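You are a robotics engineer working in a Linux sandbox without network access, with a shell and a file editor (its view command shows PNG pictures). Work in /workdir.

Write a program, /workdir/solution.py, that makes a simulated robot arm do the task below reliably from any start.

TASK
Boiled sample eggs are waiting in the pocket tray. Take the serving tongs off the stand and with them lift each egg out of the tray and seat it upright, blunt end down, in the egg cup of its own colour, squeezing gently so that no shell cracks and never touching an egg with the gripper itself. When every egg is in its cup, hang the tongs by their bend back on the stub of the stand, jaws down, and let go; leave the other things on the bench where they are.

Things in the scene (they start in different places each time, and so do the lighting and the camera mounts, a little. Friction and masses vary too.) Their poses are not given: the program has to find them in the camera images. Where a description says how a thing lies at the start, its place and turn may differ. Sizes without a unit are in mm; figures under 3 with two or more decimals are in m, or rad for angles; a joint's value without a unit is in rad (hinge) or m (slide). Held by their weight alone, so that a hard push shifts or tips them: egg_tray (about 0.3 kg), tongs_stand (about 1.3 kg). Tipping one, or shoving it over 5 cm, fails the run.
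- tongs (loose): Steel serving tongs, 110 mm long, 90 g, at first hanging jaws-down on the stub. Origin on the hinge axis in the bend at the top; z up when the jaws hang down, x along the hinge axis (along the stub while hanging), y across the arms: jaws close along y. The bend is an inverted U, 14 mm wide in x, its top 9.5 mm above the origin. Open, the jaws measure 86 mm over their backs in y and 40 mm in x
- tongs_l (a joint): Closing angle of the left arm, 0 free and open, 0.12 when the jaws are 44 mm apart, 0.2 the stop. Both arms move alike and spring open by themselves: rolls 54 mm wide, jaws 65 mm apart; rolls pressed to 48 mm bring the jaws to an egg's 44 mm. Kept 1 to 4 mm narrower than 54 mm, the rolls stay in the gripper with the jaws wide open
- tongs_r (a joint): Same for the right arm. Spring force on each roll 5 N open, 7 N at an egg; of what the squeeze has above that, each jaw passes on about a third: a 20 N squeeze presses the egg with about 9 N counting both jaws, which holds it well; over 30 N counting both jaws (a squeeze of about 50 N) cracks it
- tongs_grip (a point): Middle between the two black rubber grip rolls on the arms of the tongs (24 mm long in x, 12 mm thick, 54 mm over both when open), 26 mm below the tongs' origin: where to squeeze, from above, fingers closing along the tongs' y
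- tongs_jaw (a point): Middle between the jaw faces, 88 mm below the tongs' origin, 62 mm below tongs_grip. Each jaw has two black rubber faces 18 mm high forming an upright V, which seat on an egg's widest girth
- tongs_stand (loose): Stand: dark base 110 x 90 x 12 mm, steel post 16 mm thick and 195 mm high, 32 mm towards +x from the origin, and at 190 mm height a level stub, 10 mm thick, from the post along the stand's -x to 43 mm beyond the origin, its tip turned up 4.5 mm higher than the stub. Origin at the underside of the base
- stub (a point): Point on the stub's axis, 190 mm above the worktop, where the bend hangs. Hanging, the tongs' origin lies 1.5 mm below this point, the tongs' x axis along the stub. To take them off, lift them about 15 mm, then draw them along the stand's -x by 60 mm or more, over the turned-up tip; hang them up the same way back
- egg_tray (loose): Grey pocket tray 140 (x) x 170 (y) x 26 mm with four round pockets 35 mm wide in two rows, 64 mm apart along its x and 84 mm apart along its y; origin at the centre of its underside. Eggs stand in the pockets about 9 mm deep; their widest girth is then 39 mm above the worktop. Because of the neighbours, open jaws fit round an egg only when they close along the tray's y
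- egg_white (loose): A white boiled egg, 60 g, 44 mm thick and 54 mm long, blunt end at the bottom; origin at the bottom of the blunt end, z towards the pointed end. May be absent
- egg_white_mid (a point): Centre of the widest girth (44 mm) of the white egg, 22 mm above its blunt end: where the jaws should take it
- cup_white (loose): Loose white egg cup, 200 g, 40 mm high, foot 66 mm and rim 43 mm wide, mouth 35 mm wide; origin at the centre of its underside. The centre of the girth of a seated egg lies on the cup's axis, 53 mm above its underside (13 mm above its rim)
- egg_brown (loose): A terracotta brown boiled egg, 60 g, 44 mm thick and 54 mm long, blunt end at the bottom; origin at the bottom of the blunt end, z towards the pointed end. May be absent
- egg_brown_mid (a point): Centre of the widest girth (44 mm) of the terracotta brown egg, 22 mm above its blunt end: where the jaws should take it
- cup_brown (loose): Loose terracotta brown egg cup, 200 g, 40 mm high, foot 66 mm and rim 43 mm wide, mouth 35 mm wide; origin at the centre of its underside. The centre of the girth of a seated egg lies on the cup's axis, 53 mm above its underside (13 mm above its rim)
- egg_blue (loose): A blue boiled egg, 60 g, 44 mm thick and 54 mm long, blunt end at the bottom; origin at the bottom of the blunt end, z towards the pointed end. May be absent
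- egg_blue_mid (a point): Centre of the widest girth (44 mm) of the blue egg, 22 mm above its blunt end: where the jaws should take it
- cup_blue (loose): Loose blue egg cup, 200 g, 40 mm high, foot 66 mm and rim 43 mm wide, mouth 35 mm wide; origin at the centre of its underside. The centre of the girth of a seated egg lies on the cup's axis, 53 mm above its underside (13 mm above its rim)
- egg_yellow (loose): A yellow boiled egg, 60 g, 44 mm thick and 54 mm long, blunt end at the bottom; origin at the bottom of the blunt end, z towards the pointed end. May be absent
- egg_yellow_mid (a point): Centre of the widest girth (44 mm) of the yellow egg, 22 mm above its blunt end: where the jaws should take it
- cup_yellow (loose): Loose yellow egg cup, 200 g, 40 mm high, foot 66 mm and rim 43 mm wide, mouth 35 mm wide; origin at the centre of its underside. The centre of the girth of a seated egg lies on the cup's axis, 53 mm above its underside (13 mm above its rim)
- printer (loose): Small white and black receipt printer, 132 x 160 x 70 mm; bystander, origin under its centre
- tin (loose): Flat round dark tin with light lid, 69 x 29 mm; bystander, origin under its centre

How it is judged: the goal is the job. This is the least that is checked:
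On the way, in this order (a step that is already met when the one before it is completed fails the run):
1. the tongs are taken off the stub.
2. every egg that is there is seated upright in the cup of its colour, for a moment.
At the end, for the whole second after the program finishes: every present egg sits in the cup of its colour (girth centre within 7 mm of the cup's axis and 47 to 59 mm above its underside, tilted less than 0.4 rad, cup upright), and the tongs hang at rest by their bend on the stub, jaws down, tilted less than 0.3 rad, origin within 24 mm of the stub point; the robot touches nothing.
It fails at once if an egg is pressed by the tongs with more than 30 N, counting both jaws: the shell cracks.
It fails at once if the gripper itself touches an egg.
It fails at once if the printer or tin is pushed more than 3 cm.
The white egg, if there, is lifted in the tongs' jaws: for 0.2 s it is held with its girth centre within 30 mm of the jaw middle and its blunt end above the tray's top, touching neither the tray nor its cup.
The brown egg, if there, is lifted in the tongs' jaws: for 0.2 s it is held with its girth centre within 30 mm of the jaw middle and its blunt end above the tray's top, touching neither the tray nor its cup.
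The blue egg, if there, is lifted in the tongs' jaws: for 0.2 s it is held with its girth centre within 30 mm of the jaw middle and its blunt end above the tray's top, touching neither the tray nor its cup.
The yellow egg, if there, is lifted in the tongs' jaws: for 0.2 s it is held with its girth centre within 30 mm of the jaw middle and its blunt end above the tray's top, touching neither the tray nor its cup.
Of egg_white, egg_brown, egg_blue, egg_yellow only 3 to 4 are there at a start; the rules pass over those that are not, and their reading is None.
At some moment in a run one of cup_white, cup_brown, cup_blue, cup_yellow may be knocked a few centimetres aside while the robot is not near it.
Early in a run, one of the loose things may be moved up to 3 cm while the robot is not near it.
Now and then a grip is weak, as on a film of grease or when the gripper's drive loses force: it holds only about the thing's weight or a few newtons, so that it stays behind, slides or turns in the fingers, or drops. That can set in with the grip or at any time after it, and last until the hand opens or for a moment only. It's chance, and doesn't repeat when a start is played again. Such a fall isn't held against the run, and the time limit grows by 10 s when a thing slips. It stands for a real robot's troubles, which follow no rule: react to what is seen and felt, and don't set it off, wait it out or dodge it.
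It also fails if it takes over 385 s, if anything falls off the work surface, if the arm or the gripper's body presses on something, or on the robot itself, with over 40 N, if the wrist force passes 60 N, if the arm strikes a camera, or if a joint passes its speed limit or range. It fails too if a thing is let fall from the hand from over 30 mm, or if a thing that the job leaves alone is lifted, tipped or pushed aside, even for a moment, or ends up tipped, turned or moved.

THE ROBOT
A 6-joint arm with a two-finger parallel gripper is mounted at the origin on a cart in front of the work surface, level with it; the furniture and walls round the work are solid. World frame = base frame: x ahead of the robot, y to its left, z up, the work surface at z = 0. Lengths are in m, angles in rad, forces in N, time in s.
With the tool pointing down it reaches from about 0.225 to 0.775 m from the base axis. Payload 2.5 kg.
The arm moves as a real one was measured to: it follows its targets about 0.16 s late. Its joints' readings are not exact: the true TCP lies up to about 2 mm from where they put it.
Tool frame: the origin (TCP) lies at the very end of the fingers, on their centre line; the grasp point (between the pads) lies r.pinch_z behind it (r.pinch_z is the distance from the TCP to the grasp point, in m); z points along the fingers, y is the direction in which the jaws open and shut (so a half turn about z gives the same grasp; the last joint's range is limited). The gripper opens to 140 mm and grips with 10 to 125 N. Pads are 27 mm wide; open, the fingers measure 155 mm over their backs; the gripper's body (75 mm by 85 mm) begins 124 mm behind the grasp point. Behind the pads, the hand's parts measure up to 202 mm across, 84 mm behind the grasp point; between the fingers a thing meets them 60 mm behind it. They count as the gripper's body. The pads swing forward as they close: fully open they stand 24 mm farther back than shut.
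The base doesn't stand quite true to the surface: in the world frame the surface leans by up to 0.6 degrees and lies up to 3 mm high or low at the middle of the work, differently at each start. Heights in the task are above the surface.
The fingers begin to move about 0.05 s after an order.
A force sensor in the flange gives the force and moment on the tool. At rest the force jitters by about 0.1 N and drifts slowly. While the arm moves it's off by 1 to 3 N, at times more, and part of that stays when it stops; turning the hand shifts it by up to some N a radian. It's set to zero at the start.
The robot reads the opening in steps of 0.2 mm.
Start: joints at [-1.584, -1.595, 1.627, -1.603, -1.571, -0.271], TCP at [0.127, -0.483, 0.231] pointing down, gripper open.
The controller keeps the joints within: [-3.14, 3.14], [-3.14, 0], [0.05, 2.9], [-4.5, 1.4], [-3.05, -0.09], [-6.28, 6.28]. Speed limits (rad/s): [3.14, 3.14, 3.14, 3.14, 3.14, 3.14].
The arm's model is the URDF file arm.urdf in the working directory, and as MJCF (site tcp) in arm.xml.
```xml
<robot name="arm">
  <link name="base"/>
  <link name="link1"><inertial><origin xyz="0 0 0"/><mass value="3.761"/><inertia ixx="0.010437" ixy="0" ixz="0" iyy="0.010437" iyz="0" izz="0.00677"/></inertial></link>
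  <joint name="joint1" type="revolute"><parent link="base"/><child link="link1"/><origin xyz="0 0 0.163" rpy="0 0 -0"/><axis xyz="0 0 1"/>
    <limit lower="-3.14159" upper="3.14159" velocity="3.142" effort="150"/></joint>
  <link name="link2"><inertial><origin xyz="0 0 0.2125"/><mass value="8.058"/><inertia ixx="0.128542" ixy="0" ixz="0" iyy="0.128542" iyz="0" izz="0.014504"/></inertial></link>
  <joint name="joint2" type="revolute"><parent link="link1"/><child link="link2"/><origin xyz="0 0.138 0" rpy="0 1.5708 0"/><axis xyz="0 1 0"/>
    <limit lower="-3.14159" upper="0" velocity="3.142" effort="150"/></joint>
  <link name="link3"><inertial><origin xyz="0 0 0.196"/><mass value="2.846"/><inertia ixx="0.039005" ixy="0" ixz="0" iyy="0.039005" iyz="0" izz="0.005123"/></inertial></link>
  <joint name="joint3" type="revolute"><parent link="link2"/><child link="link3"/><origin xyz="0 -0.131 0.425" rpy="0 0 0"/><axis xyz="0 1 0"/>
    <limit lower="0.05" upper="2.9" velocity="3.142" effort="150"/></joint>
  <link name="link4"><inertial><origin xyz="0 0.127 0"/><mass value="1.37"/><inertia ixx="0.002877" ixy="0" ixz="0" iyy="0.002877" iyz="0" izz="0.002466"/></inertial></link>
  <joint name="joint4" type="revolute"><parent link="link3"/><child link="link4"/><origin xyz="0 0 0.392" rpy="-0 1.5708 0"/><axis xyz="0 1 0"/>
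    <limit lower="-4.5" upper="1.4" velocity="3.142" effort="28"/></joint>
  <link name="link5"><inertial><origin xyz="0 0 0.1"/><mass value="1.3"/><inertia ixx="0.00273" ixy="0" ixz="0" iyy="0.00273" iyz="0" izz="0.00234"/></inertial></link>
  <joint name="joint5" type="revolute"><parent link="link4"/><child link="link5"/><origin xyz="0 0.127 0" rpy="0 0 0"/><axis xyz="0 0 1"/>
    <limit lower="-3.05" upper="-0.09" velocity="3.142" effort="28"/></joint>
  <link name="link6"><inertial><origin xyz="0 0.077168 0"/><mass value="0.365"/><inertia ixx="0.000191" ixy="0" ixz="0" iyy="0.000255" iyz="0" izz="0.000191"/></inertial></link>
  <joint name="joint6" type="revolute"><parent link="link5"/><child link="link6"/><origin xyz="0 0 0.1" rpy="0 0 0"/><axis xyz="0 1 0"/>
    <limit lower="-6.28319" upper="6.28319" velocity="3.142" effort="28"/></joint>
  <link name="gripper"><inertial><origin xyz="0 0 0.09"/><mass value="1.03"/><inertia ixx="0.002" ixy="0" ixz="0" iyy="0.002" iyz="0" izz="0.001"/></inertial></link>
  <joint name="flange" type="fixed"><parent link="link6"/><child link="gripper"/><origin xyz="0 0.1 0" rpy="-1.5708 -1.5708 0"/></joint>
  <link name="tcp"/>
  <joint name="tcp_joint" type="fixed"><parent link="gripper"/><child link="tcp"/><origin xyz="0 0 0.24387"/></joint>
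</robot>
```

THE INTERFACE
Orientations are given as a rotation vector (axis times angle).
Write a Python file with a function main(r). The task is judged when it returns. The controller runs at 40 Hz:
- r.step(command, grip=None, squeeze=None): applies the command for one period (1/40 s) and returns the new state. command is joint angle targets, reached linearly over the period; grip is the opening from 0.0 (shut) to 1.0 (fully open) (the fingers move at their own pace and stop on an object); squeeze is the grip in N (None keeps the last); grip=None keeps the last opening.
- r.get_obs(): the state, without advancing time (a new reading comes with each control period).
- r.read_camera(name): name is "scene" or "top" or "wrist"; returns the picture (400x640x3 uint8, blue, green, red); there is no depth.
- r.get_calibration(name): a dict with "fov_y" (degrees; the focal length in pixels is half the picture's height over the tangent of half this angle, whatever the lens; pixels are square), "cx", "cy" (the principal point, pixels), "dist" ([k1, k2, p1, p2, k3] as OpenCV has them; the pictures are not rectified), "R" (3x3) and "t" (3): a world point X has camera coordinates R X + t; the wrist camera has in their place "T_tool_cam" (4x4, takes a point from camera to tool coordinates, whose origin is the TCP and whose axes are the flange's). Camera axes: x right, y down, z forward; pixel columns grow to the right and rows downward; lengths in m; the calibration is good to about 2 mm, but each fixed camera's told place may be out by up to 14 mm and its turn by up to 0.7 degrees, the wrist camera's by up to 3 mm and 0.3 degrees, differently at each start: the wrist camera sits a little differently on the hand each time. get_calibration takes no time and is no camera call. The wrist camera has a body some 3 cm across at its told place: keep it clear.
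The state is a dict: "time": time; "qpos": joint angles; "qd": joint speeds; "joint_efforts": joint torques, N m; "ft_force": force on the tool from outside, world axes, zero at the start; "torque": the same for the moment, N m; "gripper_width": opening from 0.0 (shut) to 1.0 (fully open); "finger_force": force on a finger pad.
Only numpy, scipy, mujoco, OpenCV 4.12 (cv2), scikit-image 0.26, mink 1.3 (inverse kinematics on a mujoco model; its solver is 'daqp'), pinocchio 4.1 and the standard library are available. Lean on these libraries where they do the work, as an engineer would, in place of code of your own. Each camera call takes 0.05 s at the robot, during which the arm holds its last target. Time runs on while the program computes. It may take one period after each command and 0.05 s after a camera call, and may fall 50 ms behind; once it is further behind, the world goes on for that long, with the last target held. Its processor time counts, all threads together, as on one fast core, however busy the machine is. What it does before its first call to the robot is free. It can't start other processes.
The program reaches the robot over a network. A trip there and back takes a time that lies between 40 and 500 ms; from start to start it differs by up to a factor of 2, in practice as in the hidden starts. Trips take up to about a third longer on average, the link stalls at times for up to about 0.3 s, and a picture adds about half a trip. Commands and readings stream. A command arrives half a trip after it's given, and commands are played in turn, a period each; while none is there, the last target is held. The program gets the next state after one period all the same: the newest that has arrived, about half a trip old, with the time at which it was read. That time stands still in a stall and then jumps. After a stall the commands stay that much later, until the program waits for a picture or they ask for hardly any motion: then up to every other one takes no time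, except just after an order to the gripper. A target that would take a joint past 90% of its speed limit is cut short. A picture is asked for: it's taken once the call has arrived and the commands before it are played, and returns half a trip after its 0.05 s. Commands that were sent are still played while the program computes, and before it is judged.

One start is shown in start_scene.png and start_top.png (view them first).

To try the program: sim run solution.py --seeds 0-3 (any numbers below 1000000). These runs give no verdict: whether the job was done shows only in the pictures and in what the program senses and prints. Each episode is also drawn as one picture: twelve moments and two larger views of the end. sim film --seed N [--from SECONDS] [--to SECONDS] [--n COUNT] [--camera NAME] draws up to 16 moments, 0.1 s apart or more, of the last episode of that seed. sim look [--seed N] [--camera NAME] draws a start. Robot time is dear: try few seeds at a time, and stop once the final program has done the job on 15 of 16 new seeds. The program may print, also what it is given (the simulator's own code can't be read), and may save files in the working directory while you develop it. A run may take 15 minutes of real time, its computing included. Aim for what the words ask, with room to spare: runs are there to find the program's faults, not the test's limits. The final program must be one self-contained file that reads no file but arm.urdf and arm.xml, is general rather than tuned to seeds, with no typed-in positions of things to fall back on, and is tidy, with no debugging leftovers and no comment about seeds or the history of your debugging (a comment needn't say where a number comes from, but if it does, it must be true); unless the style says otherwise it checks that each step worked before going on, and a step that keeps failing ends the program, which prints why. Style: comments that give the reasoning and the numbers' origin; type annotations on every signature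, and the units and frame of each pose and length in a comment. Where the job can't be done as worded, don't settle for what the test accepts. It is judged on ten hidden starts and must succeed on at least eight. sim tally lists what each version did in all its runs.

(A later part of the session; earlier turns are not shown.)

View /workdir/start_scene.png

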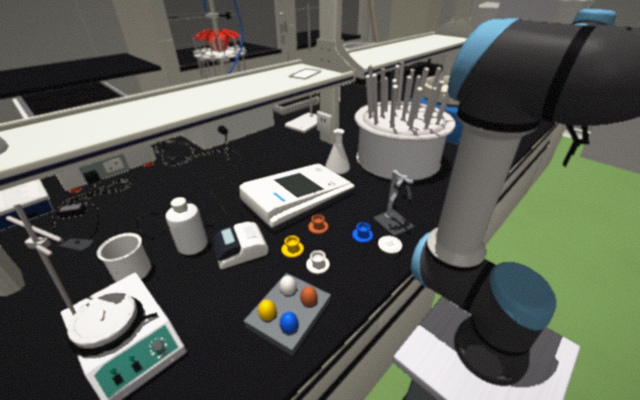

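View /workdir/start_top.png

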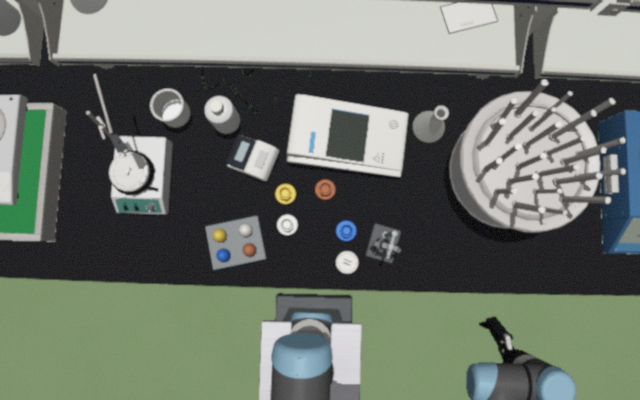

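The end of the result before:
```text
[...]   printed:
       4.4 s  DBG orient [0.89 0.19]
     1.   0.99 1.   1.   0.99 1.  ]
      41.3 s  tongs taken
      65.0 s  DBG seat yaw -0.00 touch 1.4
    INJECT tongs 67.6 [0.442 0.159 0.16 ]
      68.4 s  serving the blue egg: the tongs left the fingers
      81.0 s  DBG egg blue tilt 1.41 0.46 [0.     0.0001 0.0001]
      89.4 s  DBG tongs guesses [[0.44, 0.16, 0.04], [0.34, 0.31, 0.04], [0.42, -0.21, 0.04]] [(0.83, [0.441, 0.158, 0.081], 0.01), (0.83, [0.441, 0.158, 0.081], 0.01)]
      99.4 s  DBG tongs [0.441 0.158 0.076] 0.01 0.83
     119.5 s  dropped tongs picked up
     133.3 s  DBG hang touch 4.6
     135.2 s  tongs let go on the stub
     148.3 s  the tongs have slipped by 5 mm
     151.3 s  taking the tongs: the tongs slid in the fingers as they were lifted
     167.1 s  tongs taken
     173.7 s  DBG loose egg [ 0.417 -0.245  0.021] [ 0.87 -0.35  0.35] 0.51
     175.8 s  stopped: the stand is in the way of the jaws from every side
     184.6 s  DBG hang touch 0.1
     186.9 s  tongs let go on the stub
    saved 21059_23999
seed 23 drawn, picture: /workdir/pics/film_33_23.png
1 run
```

```bash
cd /workdir && md5sum solution.py && sim run solution.py --seeds 103-106 > f2.txt 2>&1; cat f2.txt; ls pics | tail -20
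```

```text
edf4089a91c6832646b13352d6a8e5d2  solution.py
seed 103: ran (152.97 s, 2.54 s of it while the program computed)
  peaks (forces smoothed over 0.04 s; joint_speed as a share of its limit): {'wrist_N': 5.55, 'joint_speed': 0.6}
  printed:
      43.8 s  tongs taken
      61.4 s  the blue cup has moved 37 mm
      75.9 s  the blue egg sits in its cup, tilted 0.10 rad
     101.2 s  the yellow egg sits in its cup, tilted 0.07 rad
     127.1 s  the white egg sits in its cup, tilted 0.04 rad
     129.2 s  the blue egg sits in its cup, tilted 0.09 rad
     131.2 s  the yellow egg sits in its cup, tilted 0.05 rad
     147.3 s  tongs let go on the stub
     151.4 s  done: the eggs are in their cups and the tongs hang on the stub
seed 104: ran (160.42 s, 2.04 s of it while the program computed)
  peaks (forces smoothed over 0.04 s; joint_speed as a share of its limit): {'wrist_N': 5.47, 'joint_speed': 0.66}
  printed:
      39.6 s  tongs taken
      71.6 s  the brown egg sits in its cup, tilted 0.05 rad
      97.4 s  the blue egg sits in its cup, tilted 0.03 rad
     124.4 s  the yellow egg sits in its cup, tilted 0.04 rad
     134.8 s  there is no white egg
     138.2 s  the brown egg sits in its cup, tilted 0.04 rad
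     140.4 s  the blue egg sits in its cup, tilted 0.03 rad
     154.8 s  tongs let go on the stub
     158.8 s  done: the eggs are in their cups and the tongs hang on the stub
seed 105: ran (144.55 s, 2.37 s of it while the program computed)
  peaks (forces smoothed over 0.04 s; joint_speed as a share of its limit): {'wrist_N': 5.31, 'joint_speed': 0.67}
  printed:
      39.1 s  tongs taken
      57.4 s  the brown cup has moved 48 mm
      70.7 s  the brown egg sits in its cup, tilted 0.11 rad
      96.9 s  the blue egg sits in its cup, tilted 0.12 rad
     121.5 s  the white egg sits in its cup, tilted 0.09 rad
     124.3 s  the brown egg sits in its cup, tilted 0.11 rad
     126.8 s  the blue egg sits in its cup, tilted 0.12 rad
     139.3 s  tongs let go on the stub
     143.0 s  done: the eggs are in their cups and the tongs hang on the stub
seed 106: ran (160.12 s, 2.08 s of it while the program computed)
  peaks (forces smoothed over 0.04 s; joint_speed as a share of its limit): {'wrist_N': 5.7, 'joint_speed': 0.71}
  printed:
      39.7 s  tongs taken
      57.5 s  the brown cup has moved 74 mm
      71.4 s  the brown egg sits in its cup, tilted 0.05 rad
      96.7 s  the blue egg sits in its cup, tilted 0.07 rad
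     123.8 s  the yellow egg sits in its cup, tilted 0.06 rad
     135.4 s  there is no white egg
     139.3 s  the brown egg sits in its cup, tilted 0.06 rad
     141.6 s  the blue egg sits in its cup, tilted 0.08 rad
     154.5 s  tongs let go on the stub
     158.5 s  done: the eggs are in their cups and the tongs hang on the stub
seed 103 drawn, picture: /workdir/pics/film_38_103.png
seed 104 drawn, picture: /workdir/pics/film_38_104.png
seed 105 drawn, picture: /workdir/pics/film_38_105.png
seed 106 drawn, picture: /workdir/pics/film_38_106.png
4 run
look_3.png
look_30.png
look_31.png
look_32.png
look_33.png
look_34.png
look_35.png
look_36.png
look_37.png
look_38.png
look_39.png
look_4.png
look_40.png
look_41.png
look_5.png
look_6.png
look_7.png
look_8.png
look_9.png
part_0_21.png
```

```bash
cd /workdir && sim run solution.py --seeds 107-110 > f3.txt 2>&1; cat f3.txt
```

View /workdir/pics/film_38_103.png

```text
seed 107: ran (144.85 s, 1.76 s of it while the program computed)
  peaks (forces smoothed over 0.04 s; joint_speed as a share of its limit): {'wrist_N': 5.89, 'joint_speed': 0.73}
  printed:
      43.8 s  tongs taken
      72.3 s  the blue egg sits in its cup, tilted 0.08 rad
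      95.4 s  the yellow egg sits in its cup, tilted 0.07 rad
     121.1 s  the white egg sits in its cup, tilted 0.08 rad
     123.0 s  the blue egg sits in its cup, tilted 0.08 rad
     125.5 s  the yellow egg sits in its cup, tilted 0.08 rad
     139.3 s  tongs let go on the stub
     143.3 s  done: the eggs are in their cups and the tongs hang on the stub
seed 108: ran (144.07 s, 1.82 s of it while the program computed)
  peaks (forces smoothed over 0.04 s; joint_speed as a share of its limit): {'wrist_N': 5.53, 'joint_speed': 0.63}
  printed:
      39.1 s  tongs taken
      57.5 s  the brown cup has moved 37 mm
      70.7 s  the brown egg sits in its cup, tilted 0.06 rad
      94.4 s  the yellow egg sits in its cup, tilted 0.06 rad
     120.3 s  the white egg sits in its cup, tilted 0.07 rad
     122.2 s  the brown egg sits in its cup, tilted 0.05 rad
     124.1 s  the yellow egg sits in its cup, tilted 0.06 rad
     138.7 s  tongs let go on the stub
     142.5 s  done: the eggs are in their cups and the tongs hang on the stub
seed 109: ran (177.57 s, 2.33 s of it while the program computed)
  peaks (forces smoothed over 0.04 s; joint_speed as a share of its limit): {'wrist_N': 5.79, 'joint_speed': 0.69}
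  printed:
      42.5 s  tongs taken
      73.0 s  the brown egg sits in its cup, tilted 0.10 rad
      99.2 s  the blue egg sits in its cup, tilted 0.08 rad
     125.5 s  the yellow egg sits in its cup, tilted 0.07 rad
     151.0 s  the white egg sits in its cup, tilted 0.07 rad
     154.1 s  the brown egg sits in its cup, tilted 0.10 rad
     156.3 s  the blue egg sits in its cup, tilted 0.08 rad
     158.6 s  the yellow egg sits in its cup, tilted 0.05 rad
     171.8 s  tongs let go on the stub
     175.9 s  done: the eggs are in their cups and the tongs hang on the stub
seed 110: ran (182.22 s, 1.51 s of it while the program computed)
  peaks (forces smoothed over 0.04 s; joint_speed as a share of its limit): {'wrist_N': 5.7, 'joint_speed': 0.69}
  printed:
      42.5 s  tongs taken
      73.1 s  the brown egg sits in its cup, tilted 0.04 rad
      87.8 s  the blue cup has moved 51 mm
     101.9 s  the blue egg sits in its cup, tilted 0.07 rad
     127.7 s  the yellow egg sits in its cup, tilted 0.07 rad
     155.1 s  the white egg sits in its cup, tilted 0.04 rad
     157.4 s  the brown egg sits in its cup, tilted 0.04 rad
     159.7 s  the blue egg sits in its cup, tilted 0.06 rad
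     161.7 s  the yellow egg sits in its cup, tilted 0.07 rad
     176.3 s  tongs let go on the stub
     180.6 s  done: the eggs are in their cups and the tongs hang on the stub
seed 107 drawn, picture: /workdir/pics/film_42_107.png
seed 108 drawn, picture: /workdir/pics/film_42_108.png
seed 109 drawn, picture: /workdir/pics/film_42_109.png
seed 110 drawn, picture: /workdir/pics/film_42_110.png
4 run
```

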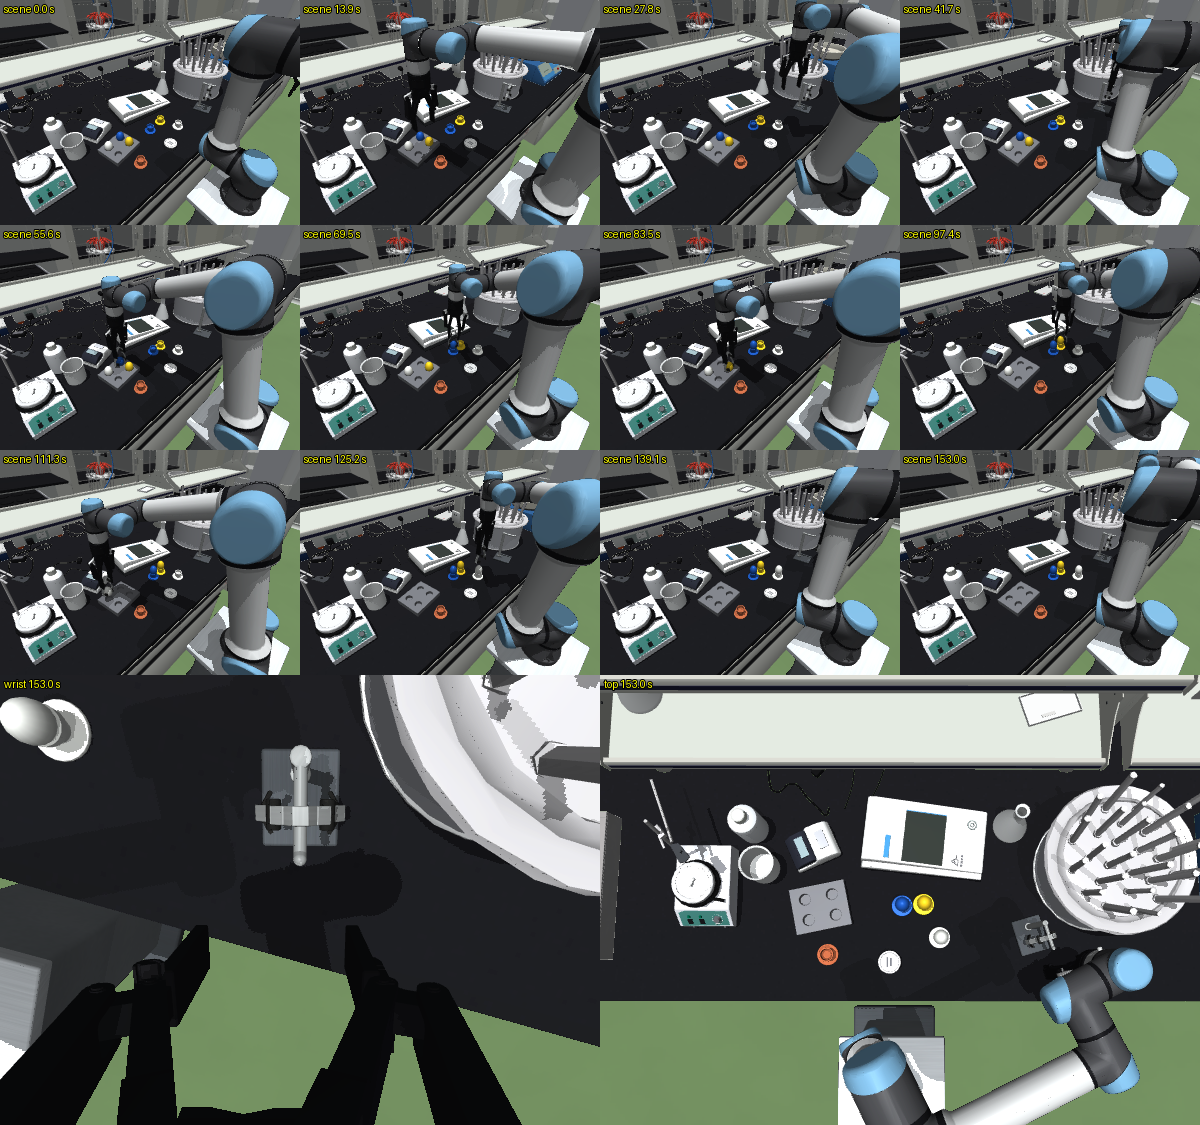

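```bash
cd /workdir && sim run solution.py --seeds 111-115 > f4.txt 2>&1; cat f4.txt; sim tally | tail -30
```

```text
seed 111: ran (154.82 s, 4.46 s of it while the program computed)
  peaks (forces smoothed over 0.04 s; joint_speed as a share of its limit): {'wrist_N': 5.8, 'joint_speed': 0.66}
  printed:
      42.4 s  tongs taken
      74.3 s  the blue egg sits in its cup, tilted 0.08 rad
     102.2 s  the yellow egg sits in its cup, tilted 0.04 rad
     115.5 s  the white cup has moved 72 mm
     130.0 s  the white egg sits in its cup, tilted 0.02 rad
     132.8 s  the blue egg sits in its cup, tilted 0.08 rad
     135.2 s  the yellow egg sits in its cup, tilted 0.04 rad
     148.8 s  tongs let go on the stub
     153.2 s  done: the eggs are in their cups and the tongs hang on the stub
seed 112: ran (170.21 s, 1.75 s of it while the program computed)
  peaks (forces smoothed over 0.04 s; joint_speed as a share of its limit): {'wrist_N': 5.54, 'joint_speed': 0.67}
  printed:
      38.9 s  tongs taken
      67.2 s  the brown egg sits in its cup, tilted 0.05 rad
      92.5 s  the blue egg sits in its cup, tilted 0.06 rad
     117.2 s  the yellow egg sits in its cup, tilted 0.08 rad
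     131.8 s  the white cup has moved 56 mm
     146.0 s  the white egg sits in its cup, tilted 0.03 rad
     148.2 s  the brown egg sits in its cup, tilted 0.06 rad
     150.7 s  the blue egg sits in its cup, tilted 0.06 rad
     152.7 s  the yellow egg sits in its cup, tilted 0.08 rad
     164.5 s  tongs let go on the stub
     168.6 s  done: the eggs are in their cups and the tongs hang on the stub
seed 113: ran (188.15 s, 3.35 s of it while the program computed)
  peaks (forces smoothed over 0.04 s; joint_speed as a share of its limit): {'wrist_N': 5.64, 'joint_speed': 0.7}
  printed:
      45.3 s  tongs taken
      76.3 s  the brown egg sits in its cup, tilted 0.04 rad
     104.3 s  the blue egg sits in its cup, tilted 0.10 rad
     131.5 s  the yellow egg sits in its cup, tilted 0.07 rad
     160.1 s  the white egg sits in its cup, tilted 0.04 rad
     161.9 s  the brown egg sits in its cup, tilted 0.05 rad
     164.4 s  the blue egg sits in its cup, tilted 0.09 rad
     166.7 s  the yellow egg sits in its cup, tilted 0.07 rad
     181.9 s  tongs let go on the stub
     186.4 s  done: the eggs are in their cups and the tongs hang on the stub
seed 114: ran (192.27 s, 1.85 s of it while the program computed)
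  peaks (forces smoothed over 0.04 s; joint_speed as a share of its limit): {'wrist_N': 5.52, 'joint_speed': 0.56}
  printed:
      45.9 s  tongs taken
      78.5 s  the brown egg sits in its cup, tilted 0.09 rad
     106.1 s  the blue egg sits in its cup, tilted 0.02 rad
     134.1 s  the yellow egg sits in its cup, tilted 0.02 rad
     149.0 s  the white cup has moved 63 mm
     163.7 s  the white egg sits in its cup, tilted 0.05 rad
     165.7 s  the brown egg sits in its cup, tilted 0.08 rad
     167.9 s  the blue egg sits in its cup, tilted 0.03 rad
     171.3 s  the yellow egg sits in its cup, tilted 0.01 rad
     186.2 s  tongs let go on the stub
     190.6 s  done: the eggs are in their cups and the tongs hang on the stub
seed 115: ran (180.26 s, 1.94 s of it while the program computed)
  peaks (forces smoothed over 0.04 s; joint_speed as a share of its limit): {'wrist_N': 5.58, 'joint_speed': 0.73}
  printed:
      45.8 s  tongs taken
      74.6 s  the brown egg sits in its cup, tilted 0.08 rad
     101.2 s  the blue egg sits in its cup, tilted 0.12 rad
     126.2 s  the yellow egg sits in its cup, tilted 0.07 rad
     139.8 s  the white cup has moved 53 mm
     153.6 s  the white egg sits in its cup, tilted 0.05 rad
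     155.8 s  the brown egg sits in its cup, tilted 0.08 rad
     158.7 s  the blue egg sits in its cup, tilted 0.13 rad
     160.9 s  the yellow egg sits in its cup, tilted 0.07 rad
     174.6 s  tongs let go on the stub
     178.6 s  done: the eggs are in their cups and the tongs hang on the stub
seed 111 drawn, picture: /workdir/pics/film_47_111.png
seed 112 drawn, picture: /workdir/pics/film_47_112.png
seed 113 drawn, picture: /workdir/pics/film_47_113.png
seed 114 drawn, picture: /workdir/pics/film_47_114.png
seed 115 drawn, picture: /workdir/pics/film_47_115.png
5 run
versions 1-10: 20 runs
version 11, inj_egg_16.py: 1 runs, on seeds 16; peak wrist force 6 N, highest fall 84 mm, largest shift of a thing to be left alone 0 mm
version 12, inj_lie_15.py: 1 runs, on seeds 15; peak wrist force 6 N, highest fall 67 mm, largest shift of a thing to be left alone 0 mm
version 13, inj_lay_18.py: 1 runs, on seeds 18; peak wrist force 2 N, highest fall 0 mm, largest shift of a thing to be left alone 0 mm
version 14, inj_tongs_21.py: 1 runs, on seeds 21; peak wrist force 63 N, highest fall 80 mm, largest shift of a thing to be left alone 14 mm
version 15, inj_both_19.py: 1 runs, on seeds 19; peak wrist force 6 N, highest fall 88 mm, largest shift of a thing to be left alone 0 mm
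version 16, inj_slide_20.py: 1 runs, on seeds 20; peak wrist force 6 N, highest fall 1 mm, largest shift of a thing to be left alone 0 mm
version 17, inj_lay_18.py: 1 runs, on seeds 18; peak wrist force 6 N, highest fall 2 mm, largest shift of a thing to be left alone 0 mm
version 18, inj_both_19.py: 1 runs, on seeds 19; peak wrist force 6 N, highest fall 88 mm, largest shift of a thing to be left alone 0 mm
version 19, inj_slide_22.py: 1 runs, on seeds 22; peak wrist force 6 N, highest fall 1 mm, largest shift of a thing to be left alone 0 mm
version 20, inj_tongs_23.py: 1 runs, on seeds 23; peak wrist force 20 N, highest fall 70 mm, largest shift of a thing to be left alone 0 mm
version 21, solution.py as it stands: 16 runs, on seeds 100-115; peak wrist force 6 N, highest fall 1 mm, largest shift of a thing to be left alone 1 mm
version 22, inj_tongs_23.py: 1 runs, on seeds 23; peak wrist force 13 N, highest fall 70 mm, largest shift of a thing to be left alone 0 mm
```

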